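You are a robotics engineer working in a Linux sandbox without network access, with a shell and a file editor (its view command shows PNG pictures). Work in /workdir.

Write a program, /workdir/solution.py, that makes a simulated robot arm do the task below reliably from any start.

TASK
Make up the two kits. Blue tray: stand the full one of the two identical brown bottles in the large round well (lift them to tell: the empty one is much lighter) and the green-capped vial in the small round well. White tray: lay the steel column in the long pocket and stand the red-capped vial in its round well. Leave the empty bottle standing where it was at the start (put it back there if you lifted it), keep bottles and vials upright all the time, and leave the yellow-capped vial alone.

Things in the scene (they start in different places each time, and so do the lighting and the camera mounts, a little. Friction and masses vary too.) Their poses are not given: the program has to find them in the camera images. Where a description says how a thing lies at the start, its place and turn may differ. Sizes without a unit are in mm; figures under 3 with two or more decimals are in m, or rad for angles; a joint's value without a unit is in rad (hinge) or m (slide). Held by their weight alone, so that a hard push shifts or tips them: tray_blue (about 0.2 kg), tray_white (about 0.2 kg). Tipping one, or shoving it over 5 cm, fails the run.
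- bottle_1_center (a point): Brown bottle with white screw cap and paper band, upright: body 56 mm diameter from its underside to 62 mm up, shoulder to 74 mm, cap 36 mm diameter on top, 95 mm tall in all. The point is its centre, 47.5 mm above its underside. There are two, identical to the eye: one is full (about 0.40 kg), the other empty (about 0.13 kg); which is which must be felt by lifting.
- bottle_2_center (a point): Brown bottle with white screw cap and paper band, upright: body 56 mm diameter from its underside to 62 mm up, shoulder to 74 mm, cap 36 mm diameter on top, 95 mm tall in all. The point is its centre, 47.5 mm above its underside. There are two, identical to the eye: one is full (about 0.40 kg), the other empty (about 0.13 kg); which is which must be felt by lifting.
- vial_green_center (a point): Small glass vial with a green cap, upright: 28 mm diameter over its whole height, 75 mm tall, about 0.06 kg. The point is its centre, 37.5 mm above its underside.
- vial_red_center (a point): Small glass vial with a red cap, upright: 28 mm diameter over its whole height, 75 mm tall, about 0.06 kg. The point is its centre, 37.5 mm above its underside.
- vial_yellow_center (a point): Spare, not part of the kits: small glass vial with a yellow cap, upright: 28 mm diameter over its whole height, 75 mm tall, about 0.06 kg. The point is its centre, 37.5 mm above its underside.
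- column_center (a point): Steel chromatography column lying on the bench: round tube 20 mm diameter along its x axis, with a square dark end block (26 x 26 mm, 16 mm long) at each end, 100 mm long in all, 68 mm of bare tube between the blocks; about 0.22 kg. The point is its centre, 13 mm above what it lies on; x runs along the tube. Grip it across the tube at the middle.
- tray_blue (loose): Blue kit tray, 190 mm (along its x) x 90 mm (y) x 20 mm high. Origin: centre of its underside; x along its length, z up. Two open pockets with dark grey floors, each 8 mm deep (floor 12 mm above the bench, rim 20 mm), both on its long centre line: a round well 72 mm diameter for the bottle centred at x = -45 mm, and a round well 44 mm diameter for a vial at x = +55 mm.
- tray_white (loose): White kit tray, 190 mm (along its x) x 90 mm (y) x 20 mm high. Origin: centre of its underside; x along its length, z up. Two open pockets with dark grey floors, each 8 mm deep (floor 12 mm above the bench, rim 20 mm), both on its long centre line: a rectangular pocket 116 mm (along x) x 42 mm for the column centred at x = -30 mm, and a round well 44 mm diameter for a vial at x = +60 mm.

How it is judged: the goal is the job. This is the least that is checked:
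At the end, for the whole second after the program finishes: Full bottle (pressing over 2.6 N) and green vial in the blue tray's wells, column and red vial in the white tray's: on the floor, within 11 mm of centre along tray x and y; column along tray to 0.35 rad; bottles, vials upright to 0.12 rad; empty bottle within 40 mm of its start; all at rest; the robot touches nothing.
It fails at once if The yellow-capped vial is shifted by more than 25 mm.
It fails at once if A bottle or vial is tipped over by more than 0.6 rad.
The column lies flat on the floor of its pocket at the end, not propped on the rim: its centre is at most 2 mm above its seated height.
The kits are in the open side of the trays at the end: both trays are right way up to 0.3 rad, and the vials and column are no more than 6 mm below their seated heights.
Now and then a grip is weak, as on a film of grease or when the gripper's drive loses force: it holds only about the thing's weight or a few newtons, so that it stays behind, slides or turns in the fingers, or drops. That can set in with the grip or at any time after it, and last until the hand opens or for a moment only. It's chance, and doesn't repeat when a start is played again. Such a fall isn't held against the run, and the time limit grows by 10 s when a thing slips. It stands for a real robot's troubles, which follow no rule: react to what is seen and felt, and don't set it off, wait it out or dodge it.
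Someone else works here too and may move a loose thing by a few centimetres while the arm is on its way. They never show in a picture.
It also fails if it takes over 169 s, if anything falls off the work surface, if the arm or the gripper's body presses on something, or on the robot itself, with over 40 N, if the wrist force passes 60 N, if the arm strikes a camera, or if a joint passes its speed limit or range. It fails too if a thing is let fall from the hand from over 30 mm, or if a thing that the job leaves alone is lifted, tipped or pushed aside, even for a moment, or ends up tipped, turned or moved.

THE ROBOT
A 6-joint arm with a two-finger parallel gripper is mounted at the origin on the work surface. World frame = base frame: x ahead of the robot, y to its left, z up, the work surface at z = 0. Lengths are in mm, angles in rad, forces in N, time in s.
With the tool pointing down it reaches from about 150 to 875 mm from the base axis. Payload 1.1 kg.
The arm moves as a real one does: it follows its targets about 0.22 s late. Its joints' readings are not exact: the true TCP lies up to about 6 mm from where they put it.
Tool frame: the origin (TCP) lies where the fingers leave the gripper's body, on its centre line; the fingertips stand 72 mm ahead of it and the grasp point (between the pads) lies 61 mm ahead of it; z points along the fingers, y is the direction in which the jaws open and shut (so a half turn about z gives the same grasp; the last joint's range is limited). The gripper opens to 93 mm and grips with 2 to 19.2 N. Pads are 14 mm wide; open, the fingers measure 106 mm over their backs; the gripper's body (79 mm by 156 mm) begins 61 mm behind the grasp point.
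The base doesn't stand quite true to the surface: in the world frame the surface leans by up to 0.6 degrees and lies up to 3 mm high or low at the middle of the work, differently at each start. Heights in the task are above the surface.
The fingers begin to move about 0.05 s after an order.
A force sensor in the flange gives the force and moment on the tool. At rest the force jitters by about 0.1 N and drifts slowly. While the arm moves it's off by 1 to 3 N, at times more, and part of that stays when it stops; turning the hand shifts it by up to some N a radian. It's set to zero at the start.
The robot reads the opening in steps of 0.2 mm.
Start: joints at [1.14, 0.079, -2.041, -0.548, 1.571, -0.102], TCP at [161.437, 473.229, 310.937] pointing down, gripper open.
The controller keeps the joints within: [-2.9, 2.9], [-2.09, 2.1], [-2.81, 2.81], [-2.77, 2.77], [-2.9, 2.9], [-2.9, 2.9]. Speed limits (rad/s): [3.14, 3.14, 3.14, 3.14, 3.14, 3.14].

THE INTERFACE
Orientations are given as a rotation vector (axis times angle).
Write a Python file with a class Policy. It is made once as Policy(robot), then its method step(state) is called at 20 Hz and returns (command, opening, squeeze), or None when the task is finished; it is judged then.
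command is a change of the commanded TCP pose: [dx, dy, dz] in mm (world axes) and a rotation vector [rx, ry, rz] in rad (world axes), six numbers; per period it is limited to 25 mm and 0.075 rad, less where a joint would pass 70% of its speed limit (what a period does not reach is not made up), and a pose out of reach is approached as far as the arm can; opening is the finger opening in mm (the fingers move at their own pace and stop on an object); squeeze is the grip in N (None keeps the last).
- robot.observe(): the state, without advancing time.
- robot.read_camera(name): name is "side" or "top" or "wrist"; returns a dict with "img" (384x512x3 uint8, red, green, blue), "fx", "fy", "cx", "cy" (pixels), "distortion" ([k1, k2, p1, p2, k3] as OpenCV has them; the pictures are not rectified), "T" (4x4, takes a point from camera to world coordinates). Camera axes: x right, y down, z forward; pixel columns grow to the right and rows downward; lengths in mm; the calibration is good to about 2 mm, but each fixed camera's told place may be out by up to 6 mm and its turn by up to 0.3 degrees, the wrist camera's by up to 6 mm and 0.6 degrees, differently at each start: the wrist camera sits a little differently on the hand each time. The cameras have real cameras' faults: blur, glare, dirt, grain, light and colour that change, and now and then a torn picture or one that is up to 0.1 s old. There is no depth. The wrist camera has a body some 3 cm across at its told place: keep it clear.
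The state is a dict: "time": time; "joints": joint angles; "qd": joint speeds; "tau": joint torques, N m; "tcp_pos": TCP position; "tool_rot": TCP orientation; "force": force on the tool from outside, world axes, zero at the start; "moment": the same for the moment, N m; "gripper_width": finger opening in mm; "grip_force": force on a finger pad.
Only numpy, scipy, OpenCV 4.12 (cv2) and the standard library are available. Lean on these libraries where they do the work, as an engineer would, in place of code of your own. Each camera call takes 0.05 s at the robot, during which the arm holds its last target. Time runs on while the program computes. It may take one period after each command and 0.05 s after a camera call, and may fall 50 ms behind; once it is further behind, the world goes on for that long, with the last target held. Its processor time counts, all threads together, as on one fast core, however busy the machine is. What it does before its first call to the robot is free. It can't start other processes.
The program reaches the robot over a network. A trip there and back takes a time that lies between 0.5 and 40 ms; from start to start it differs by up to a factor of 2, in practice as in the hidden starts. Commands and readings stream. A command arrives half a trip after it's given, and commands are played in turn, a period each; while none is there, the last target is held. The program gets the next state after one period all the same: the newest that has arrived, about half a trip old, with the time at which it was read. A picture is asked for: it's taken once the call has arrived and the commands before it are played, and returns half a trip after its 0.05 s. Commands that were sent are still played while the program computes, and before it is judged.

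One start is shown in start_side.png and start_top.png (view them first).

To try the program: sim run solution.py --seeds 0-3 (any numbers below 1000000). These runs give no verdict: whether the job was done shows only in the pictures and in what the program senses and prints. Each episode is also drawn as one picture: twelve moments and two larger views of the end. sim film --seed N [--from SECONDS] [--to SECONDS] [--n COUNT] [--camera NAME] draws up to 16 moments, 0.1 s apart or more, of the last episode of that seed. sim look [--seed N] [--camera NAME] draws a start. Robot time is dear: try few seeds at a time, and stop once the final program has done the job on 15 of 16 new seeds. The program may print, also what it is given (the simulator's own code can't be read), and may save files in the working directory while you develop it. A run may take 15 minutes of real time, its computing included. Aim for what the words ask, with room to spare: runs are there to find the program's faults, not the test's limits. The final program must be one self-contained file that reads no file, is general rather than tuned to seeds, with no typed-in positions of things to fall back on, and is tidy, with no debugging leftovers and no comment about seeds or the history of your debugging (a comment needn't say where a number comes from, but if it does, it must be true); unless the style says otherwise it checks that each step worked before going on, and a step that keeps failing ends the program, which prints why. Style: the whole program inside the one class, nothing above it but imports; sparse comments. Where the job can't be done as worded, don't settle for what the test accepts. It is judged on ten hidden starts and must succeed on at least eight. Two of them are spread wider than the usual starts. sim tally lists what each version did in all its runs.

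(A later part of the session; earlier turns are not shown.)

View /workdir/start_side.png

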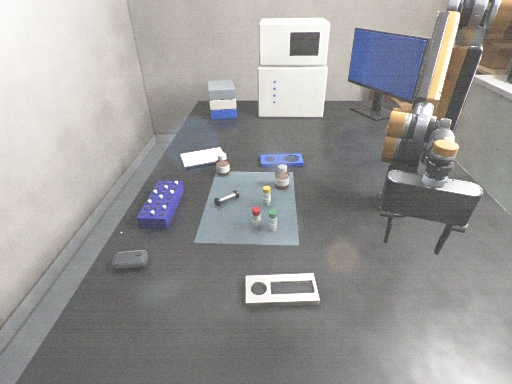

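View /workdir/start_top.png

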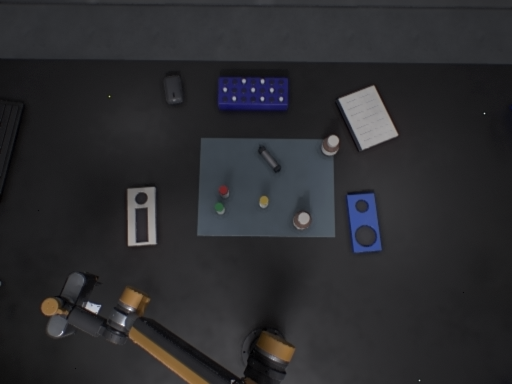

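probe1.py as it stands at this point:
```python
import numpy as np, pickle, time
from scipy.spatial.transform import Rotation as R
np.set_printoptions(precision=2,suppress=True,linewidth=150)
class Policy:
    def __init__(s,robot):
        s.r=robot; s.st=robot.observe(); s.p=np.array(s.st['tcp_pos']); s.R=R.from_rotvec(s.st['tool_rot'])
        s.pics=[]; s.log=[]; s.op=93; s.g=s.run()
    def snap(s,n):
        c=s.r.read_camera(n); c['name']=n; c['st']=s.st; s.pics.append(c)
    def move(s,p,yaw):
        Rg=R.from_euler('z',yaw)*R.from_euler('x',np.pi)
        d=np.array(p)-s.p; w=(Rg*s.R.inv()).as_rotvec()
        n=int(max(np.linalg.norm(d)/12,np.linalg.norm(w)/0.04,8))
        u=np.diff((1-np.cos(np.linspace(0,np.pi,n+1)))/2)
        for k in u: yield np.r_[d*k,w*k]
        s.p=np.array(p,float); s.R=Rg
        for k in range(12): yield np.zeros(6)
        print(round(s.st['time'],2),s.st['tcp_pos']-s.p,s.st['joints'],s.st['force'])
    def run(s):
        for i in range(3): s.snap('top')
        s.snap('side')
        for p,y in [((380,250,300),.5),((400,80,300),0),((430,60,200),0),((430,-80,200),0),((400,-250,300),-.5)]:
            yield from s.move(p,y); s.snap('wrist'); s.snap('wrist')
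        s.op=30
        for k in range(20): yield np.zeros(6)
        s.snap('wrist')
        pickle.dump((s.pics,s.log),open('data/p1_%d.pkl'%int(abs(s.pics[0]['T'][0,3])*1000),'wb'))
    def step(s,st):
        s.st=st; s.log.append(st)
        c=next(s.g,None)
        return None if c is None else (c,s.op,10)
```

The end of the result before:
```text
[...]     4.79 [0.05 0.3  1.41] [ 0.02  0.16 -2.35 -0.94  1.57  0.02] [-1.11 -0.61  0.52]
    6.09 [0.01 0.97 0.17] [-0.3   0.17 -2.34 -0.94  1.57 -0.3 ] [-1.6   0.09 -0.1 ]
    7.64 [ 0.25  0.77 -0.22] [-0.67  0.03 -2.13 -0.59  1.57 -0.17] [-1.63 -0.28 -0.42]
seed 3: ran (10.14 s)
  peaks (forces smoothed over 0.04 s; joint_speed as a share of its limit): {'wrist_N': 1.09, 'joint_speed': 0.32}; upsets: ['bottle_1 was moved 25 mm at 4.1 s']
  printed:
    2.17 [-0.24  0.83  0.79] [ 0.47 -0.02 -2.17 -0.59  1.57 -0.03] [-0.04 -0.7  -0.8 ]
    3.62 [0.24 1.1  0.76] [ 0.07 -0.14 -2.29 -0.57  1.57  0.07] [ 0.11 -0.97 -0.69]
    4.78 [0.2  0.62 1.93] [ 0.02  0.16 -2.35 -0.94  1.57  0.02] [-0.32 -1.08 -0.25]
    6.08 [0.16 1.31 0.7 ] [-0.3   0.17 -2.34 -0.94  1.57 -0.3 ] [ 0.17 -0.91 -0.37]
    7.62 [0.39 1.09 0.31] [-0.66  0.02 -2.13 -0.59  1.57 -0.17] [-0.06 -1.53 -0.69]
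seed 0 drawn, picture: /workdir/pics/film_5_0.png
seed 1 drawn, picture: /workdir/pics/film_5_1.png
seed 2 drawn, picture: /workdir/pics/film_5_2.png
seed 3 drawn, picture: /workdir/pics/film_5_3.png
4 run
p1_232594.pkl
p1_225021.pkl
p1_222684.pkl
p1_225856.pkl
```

```bash
cd /workdir; cat > mont.py <<'E'
import cv2,numpy as np
def mont(I,fn,nc=4):
    I=list(I)
    while len(I)%nc: I.append(I[0]*0)
    cv2.imwrite(fn,np.vstack([np.hstack(I[i:i+nc]) for i in range(0,len(I),nc)])[...,::-1])
E
python3 -c "
import pickle,glob,os
from mont import *
I=[]
for f in sorted(glob.glob('data/p1*'),key=os.path.getmtime):
    P,L=pickle.load(open(f,'rb'))
    I+=[P[i]['img'] for i in (4,6,8,14)]
    print(P[4]['fx'],P[4]['cx'],P[4]['distortion'],P[0]['fx'])
mont(I,'m.png')"
```

View /workdir/m.png

View /workdir/pics/film_5_1.png

```text
484.40000000000003 252.38000000000002 [0.0188 0.     0.     0.     0.    ] 428.312
484.40000000000003 252.38000000000002 [0.0188 0.     0.     0.     0.    ] 428.312
484.40000000000003 252.38000000000002 [0.0188 0.     0.     0.     0.    ] 428.312
484.40000000000003 252.38000000000002 [0.0188 0.     0.     0.     0.    ] 428.312
```

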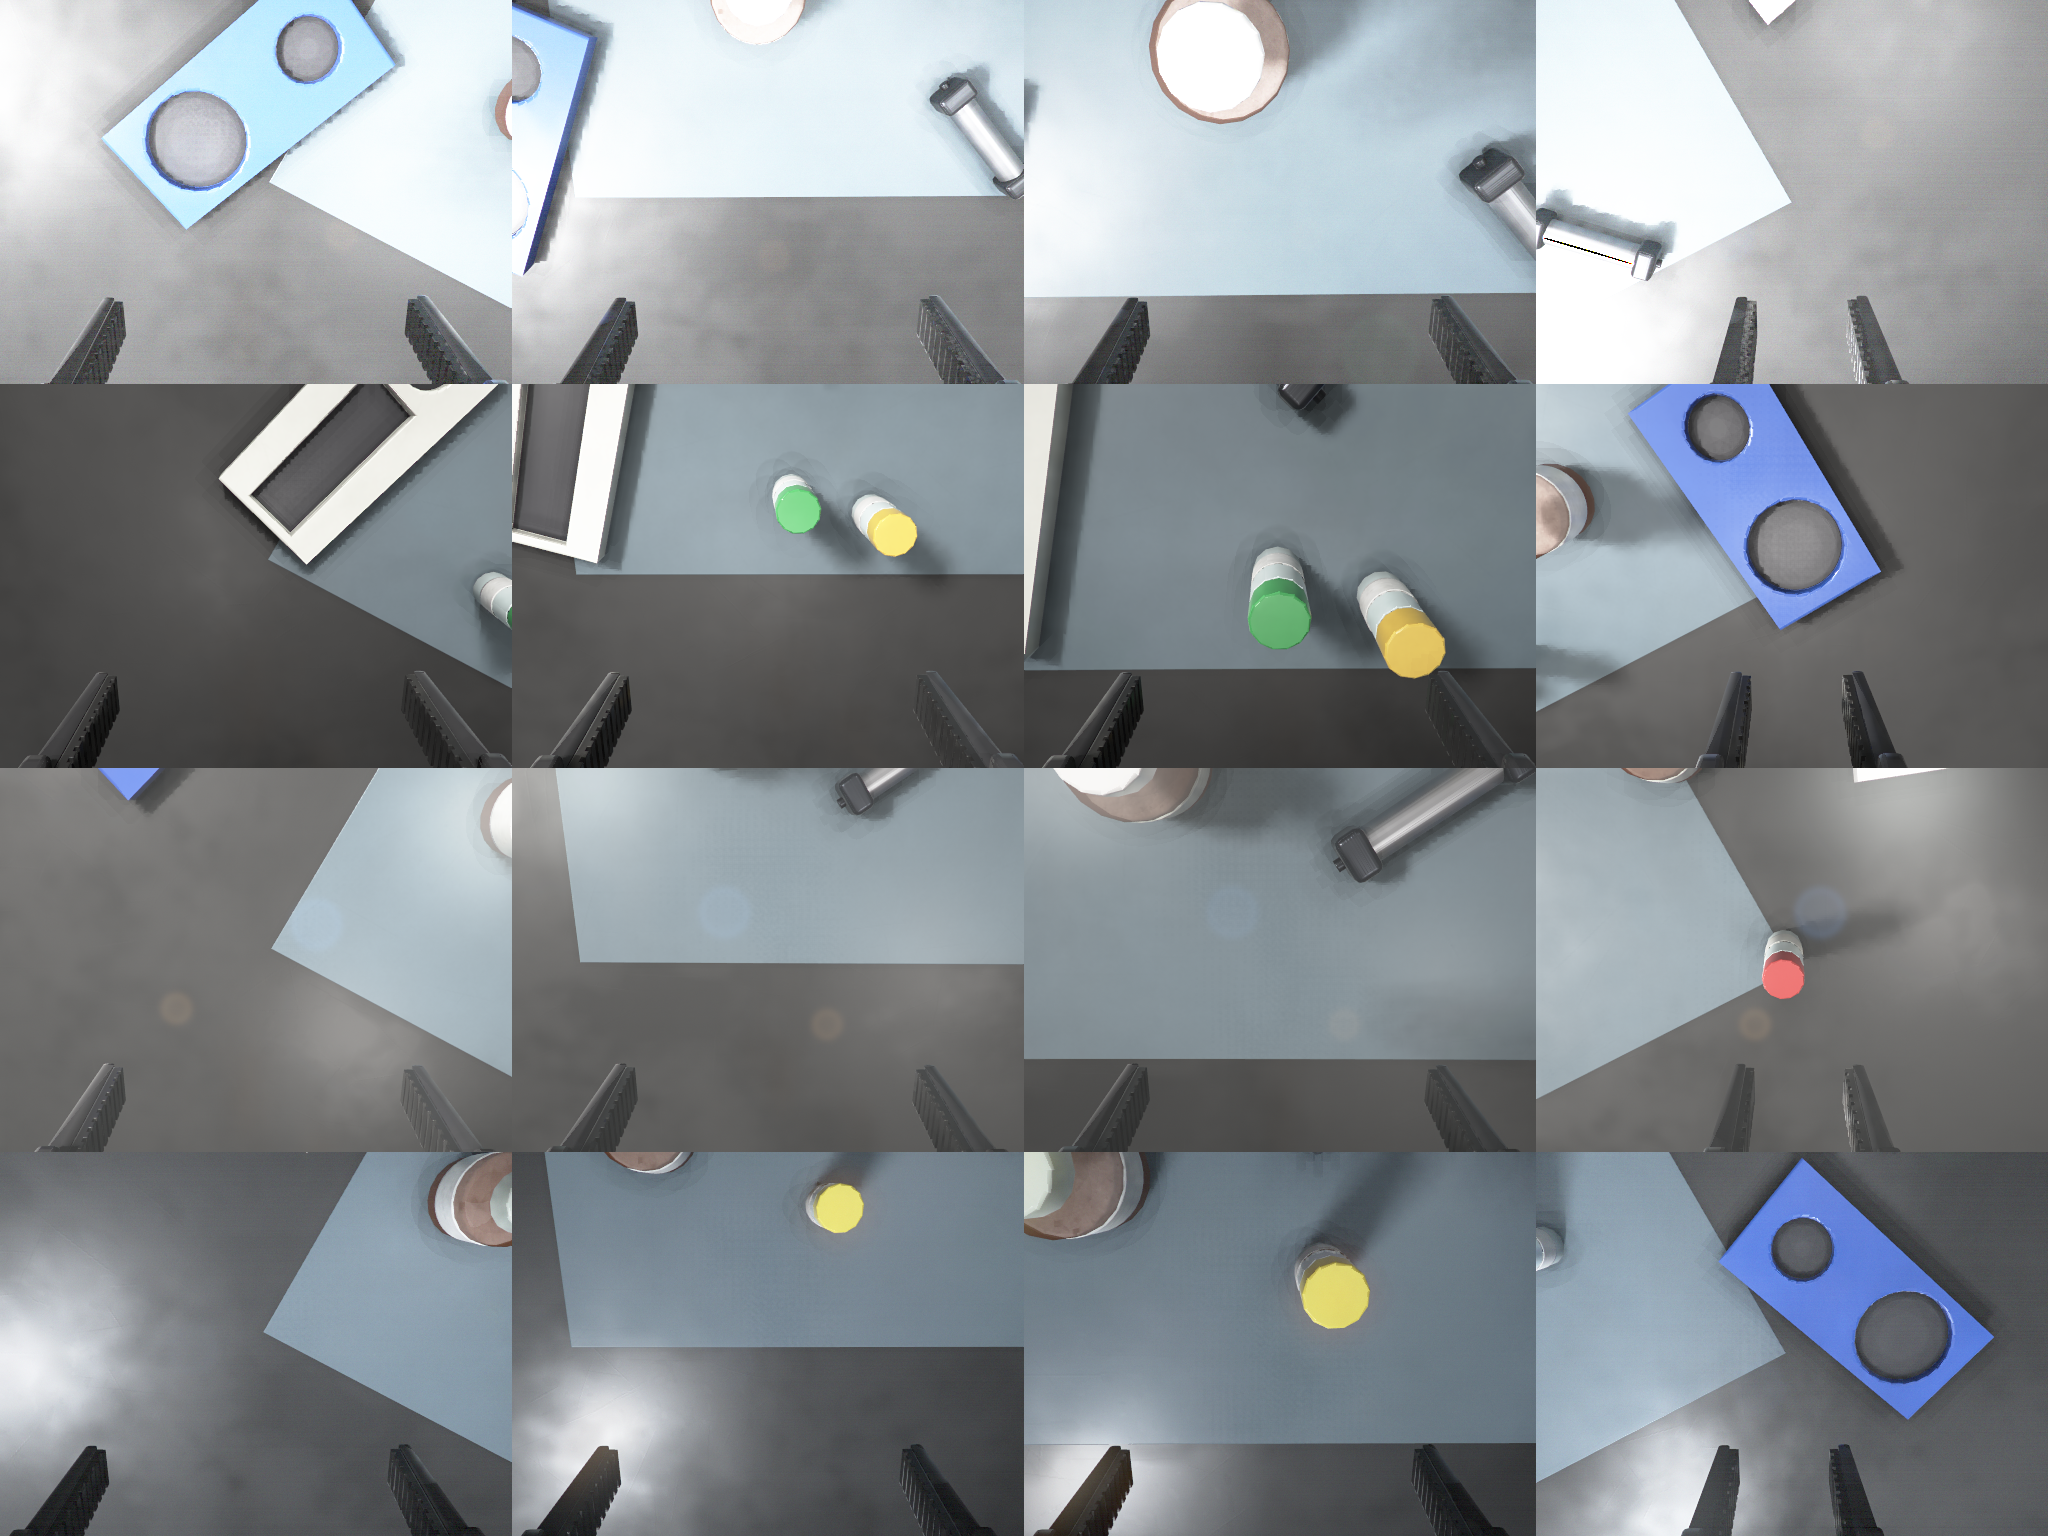

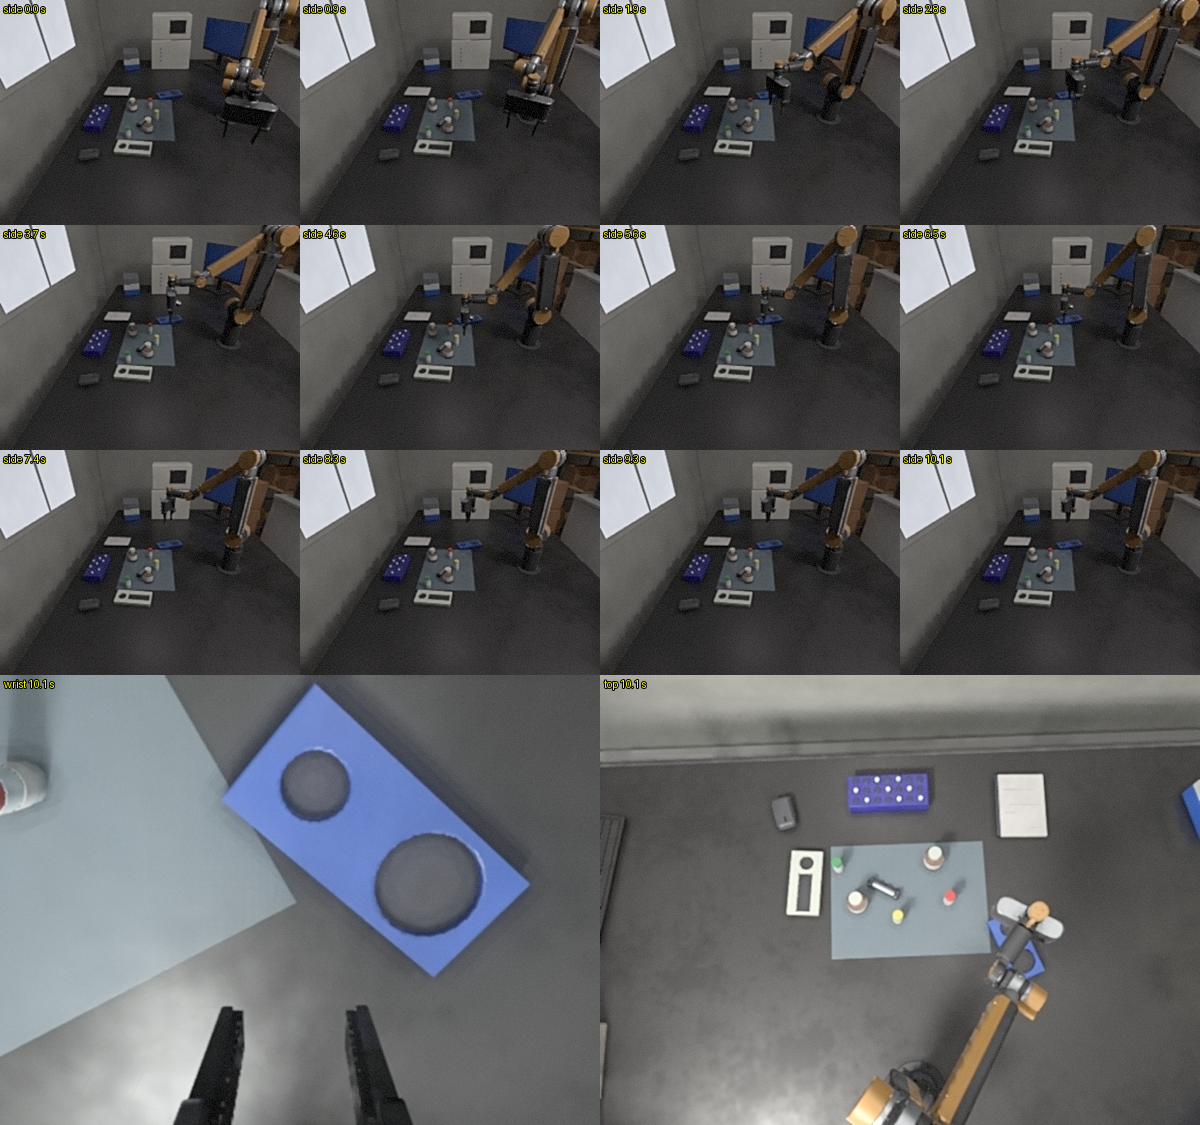

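```bash
cd /workdir; python3 -c "
import pickle,glob,os,numpy as np
from scipy.spatial.transform import Rotation as R
np.set_printoptions(precision=3,suppress=True,linewidth=170)
for f in sorted(glob.glob('data/p1*'),key=os.path.getmtime):
    P,L=pickle.load(open(f,'rb'))
    print(f,P[0]['T'][:3,3])
    for i in (4,8,14):
        st=P[i]['st'];H=np.eye(4);H[:3,:3]=R.from_rotvec(st['tool_rot']).as_matrix();H[:3,3]=st['tcp_pos']
        X=np.linalg.inv(H)@P[i]['T'];print(X[:3,3],R.from_matrix(X[:3,:3]).as_rotvec())
for s in L[40:175:2]: print(round(s['time'],2),s['tcp_pos'],s['force'],s['moment'],s['tau'][1:4],s['gripper_width'])
"
mkdir -p tops; for s in $(seq 0 47); do f=$(sim look --seed $s --camera top | awk '{print $2}'); mv $f tops/$s.png; done
```

```bash
cd /workdir; python3 -c "
from mont import *
mont([cv2.resize(cv2.imread(f'tops/{i}.png')[90:290,110:420,::-1],None,fx=1.25,fy=1.25,interpolation=cv2.INTER_CUBIC) for i in range(8,48)],'m.png',5)"
```

View /workdir/m.png

```text
data/p1_232594.pkl [ 232.594   16.885 1416.621]
[ 85.711  -3.142 -71.206] [-0.255 -0.256  1.557]
[ 85.704  -3.179 -71.12 ] [-0.255 -0.256  1.557]
[ 85.693  -3.192 -71.212] [-0.255 -0.256  1.557]
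data/p1_225021.pkl [ 225.021   31.357 1436.125]
[ 85.717  -3.115 -71.207] [-0.255 -0.256  1.557]
[ 85.707  -3.177 -71.077] [-0.255 -0.256  1.557]
[ 85.69   -3.191 -71.216] [-0.255 -0.256  1.557]
data/p1_222684.pkl [ 222.684   41.493 1441.548]
[ 85.714  -3.109 -71.209] [-0.255 -0.256  1.557]
[ 85.707  -3.164 -71.081] [-0.255 -0.256  1.557]
[ 85.689  -3.184 -71.223] [-0.255 -0.256  1.557]
data/p1_225856.pkl [ 225.856   35.811 1437.953]
[ 85.71   -3.135 -71.211] [-0.255 -0.256  1.557]
[ 85.704  -3.172 -71.126] [-0.255 -0.256  1.557]
[ 85.692  -3.184 -71.218] [-0.255 -0.256  1.557]
2.42 [380.118 250.493 300.784] [-2.813 -0.063  0.009] [0.    0.017 0.002] [-6.15   9.074 -1.869] 93.016
2.52 [381.063 248.55  300.754] [-3.014  0.607  0.442] [0.038 0.004 0.008] [-13.626   6.266  -1.807] 93.016
2.62 [382.433 238.515 300.367] [-2.042  1.004  0.892] [0.044 0.011 0.017] [-13.762   6.631  -1.525] 93.016
2.72 [385.327 218.084 300.621] [-2.589  0.031  0.301] [0.031 0.018 0.007] [-12.018   6.751  -1.248] 93.016
2.82 [389.488 189.063 300.924] [-3.787 -0.099  1.037] [0.015 0.014 0.009] [-9.833  7.143 -1.273] 93.016
2.92 [393.954 156.065 301.196] [-3.857 -0.445 -0.208] [-0.025  0.012 -0.006] [-7.899  7.394 -1.277] 93.016
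3.02 [397.6   125.199 301.326] [-3.279 -0.316 -0.341] [-0.057 -0.003  0.001] [-7.099  7.497 -1.292] 93.016
3.12 [399.758 102.297 301.305] [-2.95  -0.626  0.193] [-0.061 -0.002 -0.003] [-7.206  7.478 -1.288] 93.016
3.22 [400.559  89.747 301.186] [-3.403  0.248 -0.15 ] [-0.052  0.007 -0.006] [-7.763  7.338 -1.288] 93.016
3.32 [400.553  84.403 300.946] [-4.257  0.499 -0.089] [-0.032  0.007 -0.015] [-8.045  7.341 -1.291] 93.016
3.42 [400.408  82.347 300.829] [-3.701  0.916  0.303] [-0.011  0.011 -0.011] [-8.166  7.307 -1.291] 93.016
3.52 [400.302  81.498 300.795] [-4.101  0.798 -0.061] [-0.011  0.008 -0.006] [-8.208  7.276 -1.294] 93.016
3.62 [400.245  81.069 300.789] [-3.589  0.957 -0.3  ] [-0.005  0.01  -0.002] [-8.223  7.272 -1.295] 93.016
3.86 [400.189  80.598 300.738] [-3.713  1.153 -0.215] [-0.006  0.006 -0.007] [-4.707  7.019 -1.831] 93.016
3.96 [401.658  79.825 298.511] [-5.016  0.726  0.656] [-0.002  0.033 -0.016] [ 7.948  5.801 -2.05 ] 93.016
4.06 [407.338  76.848 283.966] [-3.903  0.836  1.386] [-0.003  0.034 -0.015] [ 9.349  5.901 -2.125] 93.016
4.16 [416.099  71.664 257.311] [-3.729  0.224  1.002] [-0.008  0.003 -0.016] [-0.594  6.495 -1.956] 93.016
4.26 [423.252  66.331 229.827] [-3.537 -0.95  -0.285] [-0.028 -0.029 -0.017] [-14.061   6.715  -1.813] 93.016
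4.36 [426.854  63.001 213.135] [-3.423  0.132  0.058] [-0.025 -0.002 -0.018] [-13.397   6.221  -1.836] 93.016
4.46 [428.725  61.497 206.187] [-4.198 -0.246  0.432] [-0.02  -0.009 -0.018] [-9.846  5.707 -1.845] 93.016
4.56 [429.702  60.937 203.695] [-4.021  0.312  0.309] [-0.012  0.008 -0.016] [-7.691  5.428 -1.841] 93.016
4.66 [430.09   60.722 202.585] [-4.099 -0.103  0.202] [-0.019  0.004 -0.012] [-6.94   5.358 -1.851] 93.016
4.76 [430.207  60.631 201.912] [-3.927  0.063  0.462] [-0.02   0.004 -0.019] [-6.729  5.334 -1.87 ] 93.016
5.0 [430.231  60.426 201.101] [-4.325 -0.085  0.692] [-0.007  0.004 -0.022] [-6.73   5.262 -1.864] 93.016
5.1 [430.227  57.526 200.756] [-3.912  1.761  0.052] [ 0.034  0.004 -0.009] [-9.642  5.08  -1.848] 93.016
5.2 [430.342  44.795 199.813] [-4.109  1.712 -0.054] [ 0.05   0.008 -0.006] [-12.395   5.347  -1.899] 93.016
5.3 [431.024  20.273 199.661] [-4.332  0.547  0.345] [ 0.026  0.01  -0.019] [-10.913   5.513  -1.857] 93.016
5.4 [431.294 -11.377 199.709] [-4.263 -0.303 -0.524] [-0.019 -0.004 -0.011] [-6.236  7.609 -1.696] 93.016
5.5 [431.002 -41.55  200.221] [-4.049 -0.883  0.051] [-0.062  0.006 -0.007] [-6.112  7.256 -1.228] 93.016
5.6 [430.393 -62.09  200.286] [-4.436  0.466 -0.447] [-0.067  0.012 -0.007] [-7.158  7.118 -1.273] 93.016
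5.7 [429.887 -72.126 200.264] [-4.135 -0.051 -0.314] [-0.042  0.018 -0.015] [-7.029  7.311 -1.288] 93.016
5.8 [429.938 -76.171 200.476] [-3.849  0.244 -0.002] [-0.024  0.015 -0.019] [-6.805  7.308 -1.284] 93.016
5.9 [430.061 -77.772 200.628] [-4.192  0.666 -0.024] [-0.017  0.012 -0.013] [-6.719  7.355 -1.289] 93.016
6.0 [430.143 -78.497 200.706] [-4.873  0.242  0.096] [-0.013  0.011 -0.013] [-6.704  7.371 -1.29 ] 93.016
6.24 [430.202 -79.239 200.765] [-4.309  0.528  0.003] [-0.006  0.024 -0.01 ] [-6.69   7.393 -1.285] 93.016
6.34 [430.082 -79.785 200.7  ] [-4.655  1.091 -0.225] [-0.002  0.005 -0.015] [-11.938   7.521  -1.204] 93.016
6.44 [429.098 -83.945 201.986] [-3.438  1.492 -0.682] [ 0.035  0.008 -0.001] [-16.329   8.197  -1.241] 93.016
6.54 [427.345 -95.938 209.073] [-4.16   1.928 -0.736] [ 0.029  0.003 -0.004] [-14.936   8.455  -1.181] 93.016
6.64 [ 424.541 -116.286  221.164] [-4.549  0.905 -0.465] [ 0.021  0.009 -0.004] [-13.189   8.834  -1.179] 93.016
6.74 [ 420.707 -143.125  236.949] [-4.395 -0.01   0.555] [ 0.005  0.013 -0.021] [-11.088   9.004  -1.202] 93.016
6.84 [ 416.082 -172.95   254.557] [-4.789  1.76  -1.984] [-0.016  0.021 -0.025] [-9.647  8.89  -1.209] 93.016
6.94 [ 411.092 -201.392  271.429] [-5.367  1.67   0.342] [-0.038  0.02  -0.029] [-9.35   8.535 -1.241] 93.016
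7.04 [ 406.512 -224.199  285.027] [-4.566  1.347 -0.193] [-0.051  0.028 -0.03 ] [-9.844  8.073 -1.282] 93.016
7.14 [ 403.206 -238.298  293.447] [-5.184  1.623  0.256] [-0.052  0.034 -0.032] [-10.46    8.199  -1.283] 93.016
7.24 [ 401.454 -244.628  297.228] [-5.123  1.232 -0.65 ] [-0.031  0.03  -0.04 ] [-11.01    8.862  -1.297] 93.016
7.34 [ 400.775 -247.157  298.902] [-5.304  1.892 -0.096] [-0.016  0.026 -0.038] [-11.216   9.157  -1.3  ] 93.016
7.44 [ 400.544 -248.227  299.754] [-5.518  1.602 -0.009] [-0.006  0.023 -0.047] [-11.27    9.271  -1.294] 93.016
7.54 [ 400.435 -248.76   300.212] [-5.441  1.652 -0.264] [-0.016  0.029 -0.038] [-11.286   9.315  -1.283] 93.016
7.78 [ 400.28  -249.328  300.64 ] [-5.112  1.478 -0.268] [-0.01   0.017 -0.038] [-11.33    9.358  -1.279] 93.016
7.88 [ 400.246 -249.429  300.702] [-5.054  1.642 -0.06 ] [-0.011  0.028 -0.043] [-11.332   9.365  -1.287] 79.00200000000001
7.98 [ 400.224 -249.492  300.738] [-4.995  1.463 -0.115] [-0.016  0.018 -0.035] [-11.335   9.368  -1.286] 51.128
8.08 [ 400.215 -249.523  300.759] [-4.823  1.524  0.096] [-0.013  0.017 -0.043] [-11.337   9.377  -1.288] 32.802
8.18 [ 400.21  -249.54   300.769] [-4.529  1.72  -0.083] [-0.025  0.013 -0.031] [-11.332   9.367  -1.286] 30.338
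8.28 [ 400.208 -249.55   300.776] [-4.999  1.816 -0.152] [-0.009  0.021 -0.038] [-11.329   9.372  -1.279] 30.03
8.38 [ 400.207 -249.555  300.778] [-4.924  1.764  0.018] [-0.014  0.016 -0.044] [-11.339   9.37   -1.287] 30.03
8.48 [ 400.208 -249.555  300.781] [-4.893  1.64  -0.204] [-0.015  0.012 -0.039] [-11.341   9.376  -1.282] 30.03
8.58 [ 400.208 -249.556  300.782] [-5.049  1.754 -0.065] [-0.019  0.015 -0.039] [-11.341   9.38   -1.294] 30.03
8.68 [ 400.207 -249.556  300.781] [-5.038  1.785 -0.034] [-0.015  0.02  -0.041] [-11.329   9.366  -1.291] 30.03
```

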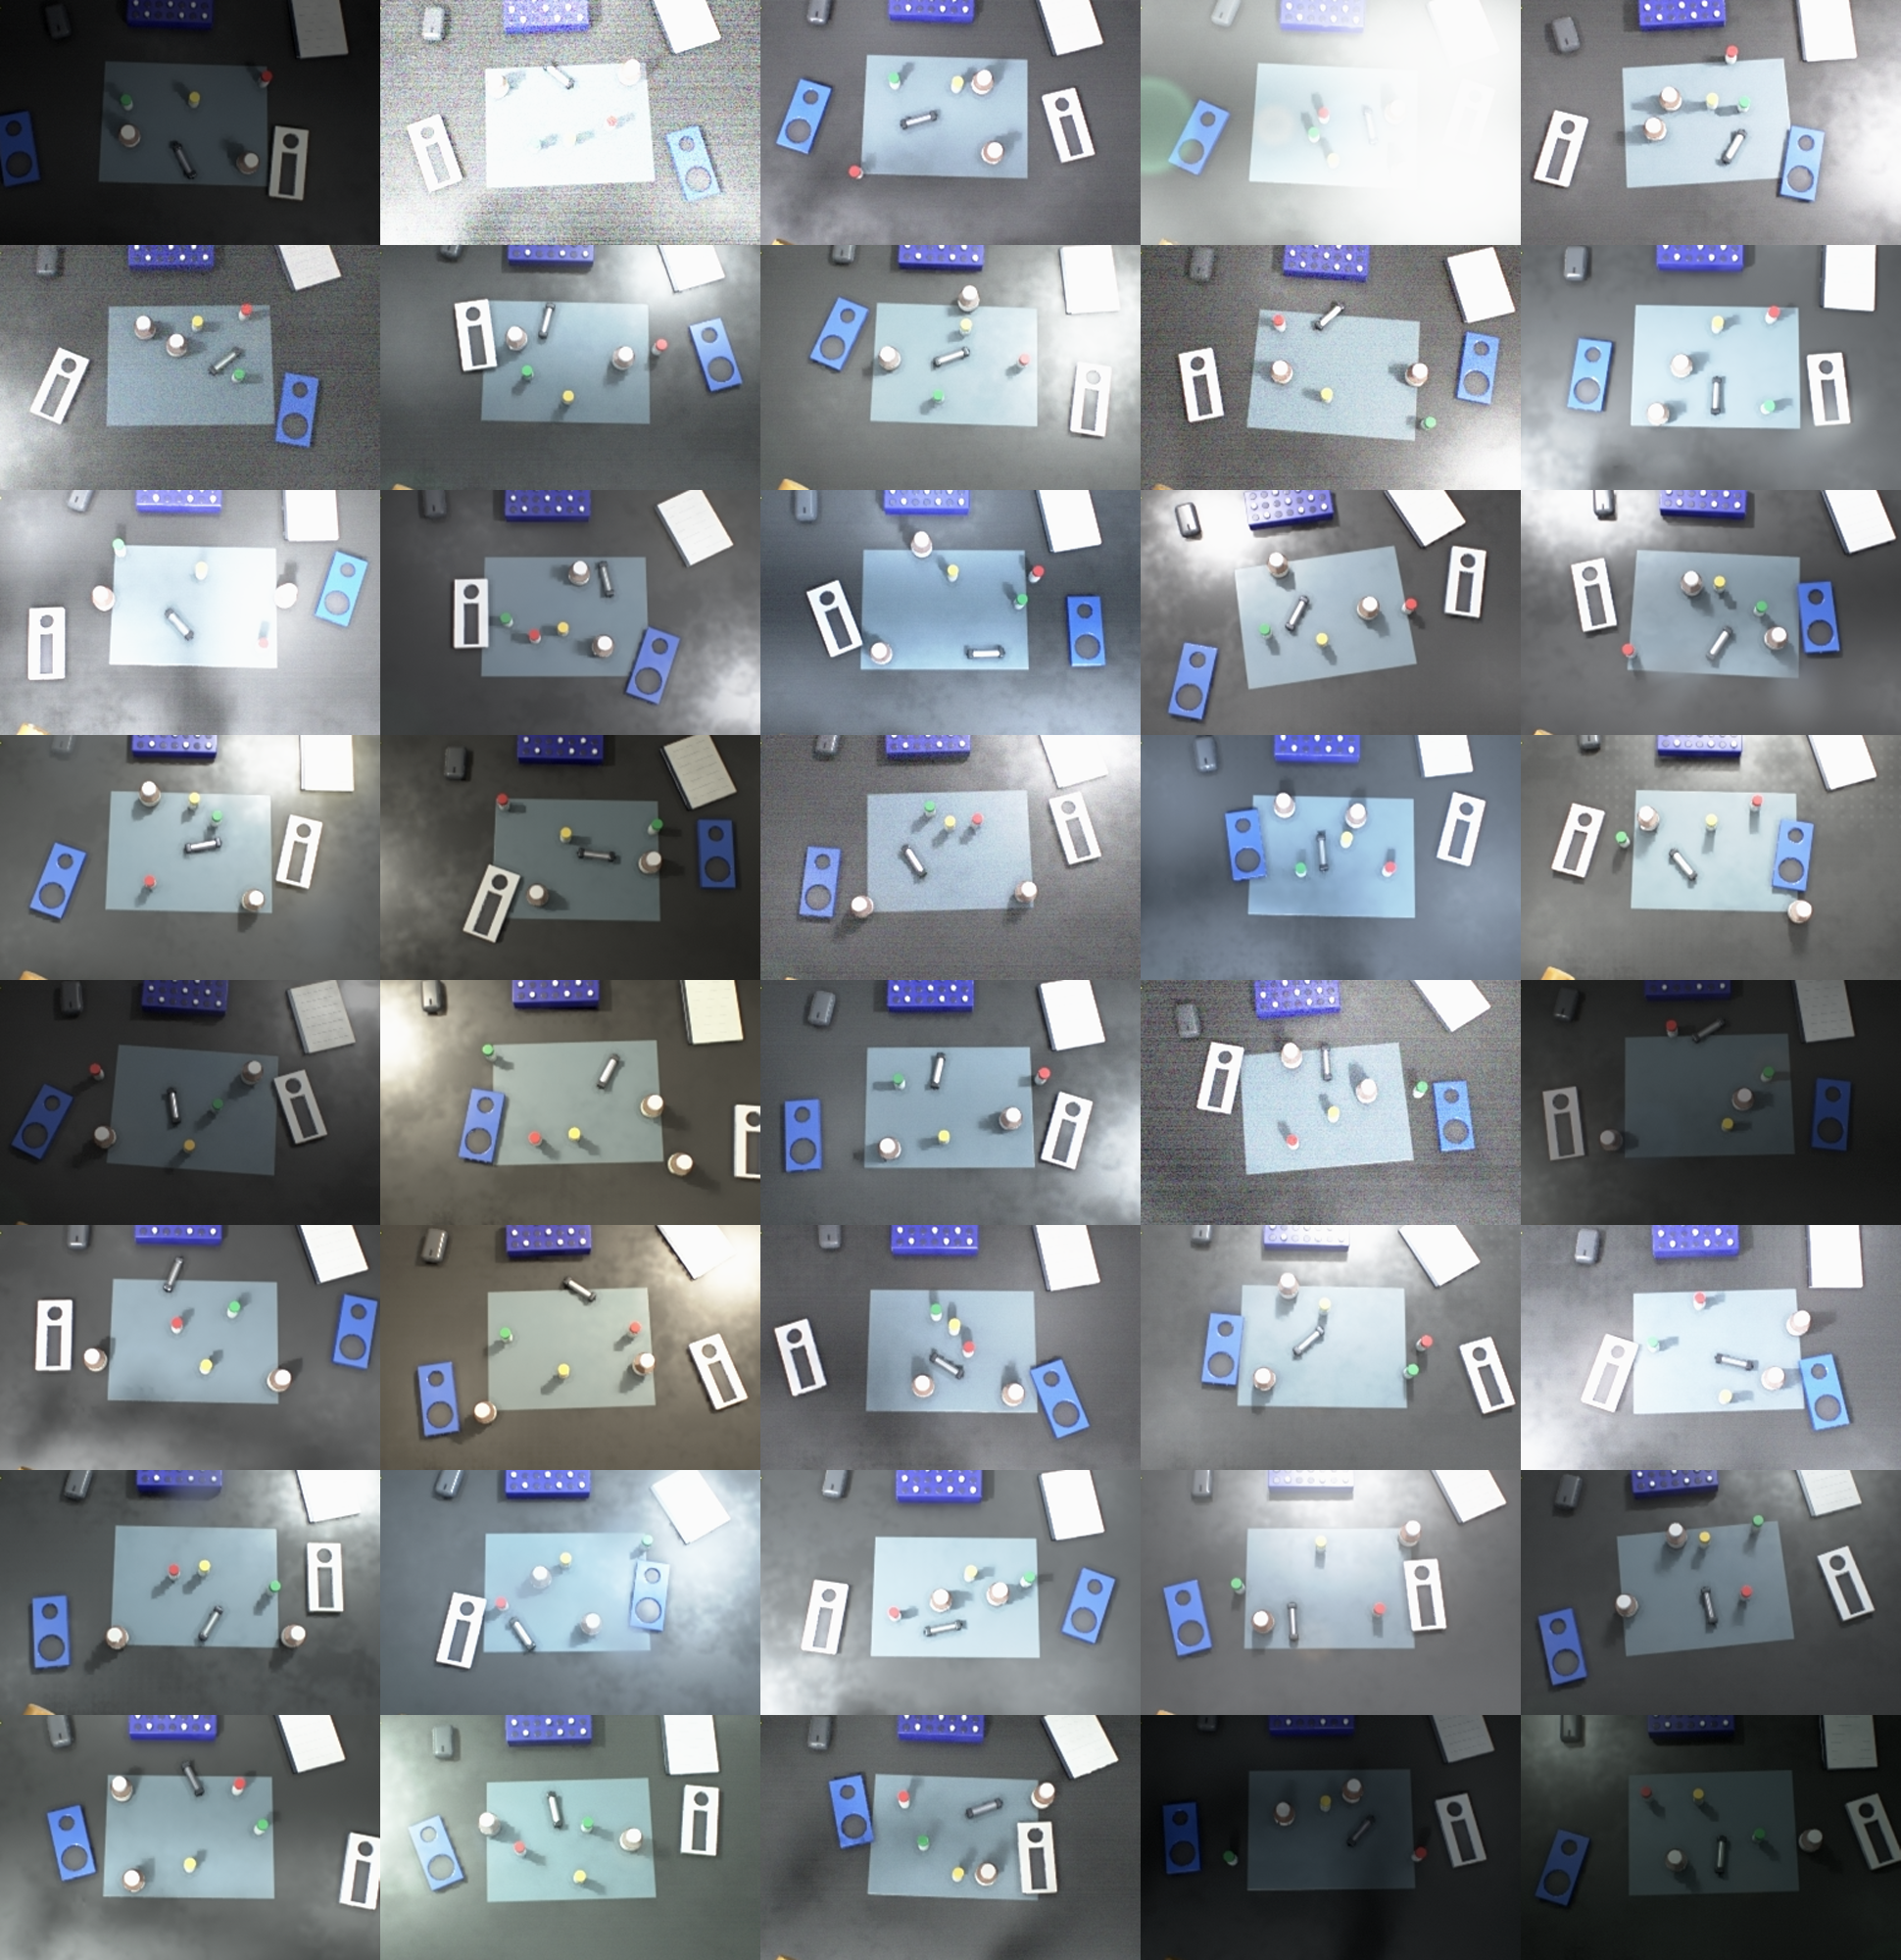

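```bash
cd /workdir; python3 - <<'E'
s=open('probe1.py').read()
a=s.index("        for p,y in"); b=s.index("    def step")
s=s[:a]+'''        s.snap('side');s.snap('side')
        for p,y in [((540,250,520),0),((540,0,520),0),((540,-250,520),0)]:
            yield from s.move(p,y); s.snap('wrist'); s.snap('wrist')
        fn='data/p2_%d.pkl'%int(abs(s.pics[0]['T'][0,3])*1000); print(fn)
        pickle.dump((s.pics,s.log),open(fn,'wb'))
'''+s[b:]
s=s.replace("R.from_euler('z',yaw)*R","R.from_euler('z',yaw)*R.from_euler('y',-0.12)*R")
open('probe2.py','w').write(s)
E
for s in 0 8 9 11 18 39 35 32; do sim run probe2.py --seeds $s > o.txt; grep -v drawn o.txt | head -7; mv $(grep -o 'data/p2.*pkl' o.txt) data/s2_$s.pkl; done
python3 -c "
import pickle
from mont import *
I=[]
for s in (0,8,9,11,18,39):
    P,L=pickle.load(open(f'data/s2_{s}.pkl','rb'))
    I+=[cv2.resize(P[i]['img'],(400,300),interpolation=cv2.INTER_AREA) for i in (2,3,6,8,10)]
mont(I,'m.png',5)"
```

View /workdir/m.png

```text
seed 0: ran (7.87 s)
  peaks (forces smoothed over 0.04 s; joint_speed as a share of its limit): {'wrist_N': 0.75, 'joint_speed': 0.21}
  printed:
    2.98 [-0.12  0.65  0.81] [ 0.36  0.15 -1.42 -0.11  1.53  0.35] [ 3.84 -4.08  0.44]
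    4.71 [0.24 1.11 0.74] [-0.1   0.01 -1.58 -0.13  1.58 -0.1 ] [ 3.98 -3.93  0.66]
    6.44 [0.25 1.2  0.95] [-0.53  0.15 -1.42 -0.1   1.63 -0.53] [ 4.08 -3.62  0.33]
    data/p2_232594.pkl
seed 8: ran (7.86 s)
  peaks (forces smoothed over 0.04 s; joint_speed as a share of its limit): {'wrist_N': 0.75, 'joint_speed': 0.21}
  printed:
    2.98 [-0.11  0.64  0.83] [ 0.36  0.15 -1.42 -0.11  1.53  0.35] [-2.39  4.82 -0.77]
    4.71 [0.24 1.08 0.77] [-0.1   0.01 -1.58 -0.13  1.58 -0.1 ] [-1.58  5.16 -0.13]
    6.43 [0.26 1.17 0.96] [-0.53  0.15 -1.42 -0.1   1.63 -0.53] [-1.5   5.15 -0.29]
    data/p2_250255.pkl
seed 9: ran (7.97 s)
  peaks (forces smoothed over 0.04 s; joint_speed as a share of its limit): {'wrist_N': 0.73, 'joint_speed': 0.21}
  printed:
    3.02 [-0.14  0.63  1.  ] [ 0.36  0.15 -1.42 -0.11  1.53  0.35] [-2.58 -1.21 -0.44]
    4.77 [0.24 1.11 0.94] [-0.1   0.01 -1.58 -0.13  1.58 -0.1 ] [-2.1  -1.77 -0.11]
    6.52 [0.25 1.21 1.15] [-0.53  0.15 -1.42 -0.1   1.63 -0.53] [-1.73 -1.05 -0.67]
    data/p2_234893.pkl
seed 11: ran (7.85 s)
  peaks (forces smoothed over 0.04 s; joint_speed as a share of its limit): {'wrist_N': 0.73, 'joint_speed': 0.21}
  printed:
    2.97 [-0.12  0.65  0.83] [ 0.36  0.15 -1.42 -0.11  1.53  0.35] [-2.12  0.99  0.16]
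    4.69 [0.24 1.11 0.76] [-0.1   0.01 -1.58 -0.13  1.58 -0.1 ] [-1.59  1.56 -0.12]
    6.42 [0.25 1.2  0.97] [-0.53  0.15 -1.42 -0.1   1.63 -0.53] [-1.57  1.85 -0.03]
    data/p2_216195.pkl
seed 18: ran (7.89 s)
  peaks (forces smoothed over 0.04 s; joint_speed as a share of its limit): {'wrist_N': 0.72, 'joint_speed': 0.21}
  printed:
    2.99 [-0.13  0.63  1.  ] [ 0.36  0.15 -1.42 -0.11  1.53  0.35] [1.83 0.87 0.22]
    4.72 [0.23 1.08 0.94] [-0.1   0.01 -1.58 -0.13  1.58 -0.1 ] [ 2.27  1.49 -0.52]
    6.45 [0.24 1.18 1.15] [-0.53  0.15 -1.42 -0.1   1.63 -0.53] [2.35 1.44 0.3 ]
    data/p2_223379.pkl
seed 39: ran (7.9 s)
  peaks (forces smoothed over 0.04 s; joint_speed as a share of its limit): {'wrist_N': 0.75, 'joint_speed': 0.21}
  printed:
    2.99 [-0.12  0.65  0.8 ] [ 0.36  0.15 -1.42 -0.11  1.53  0.35] [ 0.12 -0.44 -0.34]
    4.72 [0.24 1.11 0.74] [-0.1   0.01 -1.58 -0.13  1.58 -0.1 ] [ 0.69 -0.33 -0.1 ]
    6.46 [0.25 1.2  0.94] [-0.53  0.15 -1.42 -0.1   1.63 -0.53] [ 0.26 -0.45  0.2 ]
    data/p2_221423.pkl
seed 35: ran (7.92 s)
  peaks (forces smoothed over 0.04 s; joint_speed as a share of its limit): {'wrist_N': 0.74, 'joint_speed': 0.21}
  printed:
    3.01 [-0.13  0.63  1.01] [ 0.36  0.15 -1.42 -0.11  1.53  0.35] [-1.9   1.12 -0.31]
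    4.74 [0.23 1.09 0.95] [-0.1   0.01 -1.58 -0.13  1.58 -0.1 ] [-2.02  0.97 -0.17]
    6.48 [0.24 1.18 1.15] [-0.53  0.15 -1.42 -0.1   1.63 -0.53] [-1.74  1.33  0.02]
    data/p2_243798.pkl
seed 32: ran (7.86 s)
  peaks (forces smoothed over 0.04 s; joint_speed as a share of its limit): {'wrist_N': 0.73, 'joint_speed': 0.21}
  printed:
    2.98 [-0.11  0.64  0.82] [ 0.36  0.15 -1.42 -0.11  1.53  0.35] [-2.18  1.65 -0.65]
    4.71 [0.24 1.08 0.76] [-0.1   0.01 -1.58 -0.13  1.58 -0.1 ] [-1.79  1.39 -0.57]
    6.43 [0.25 1.17 0.95] [-0.53  0.15 -1.42 -0.1   1.63 -0.53] [-1.49  1.8  -0.22]
    data/p2_233266.pkl
```

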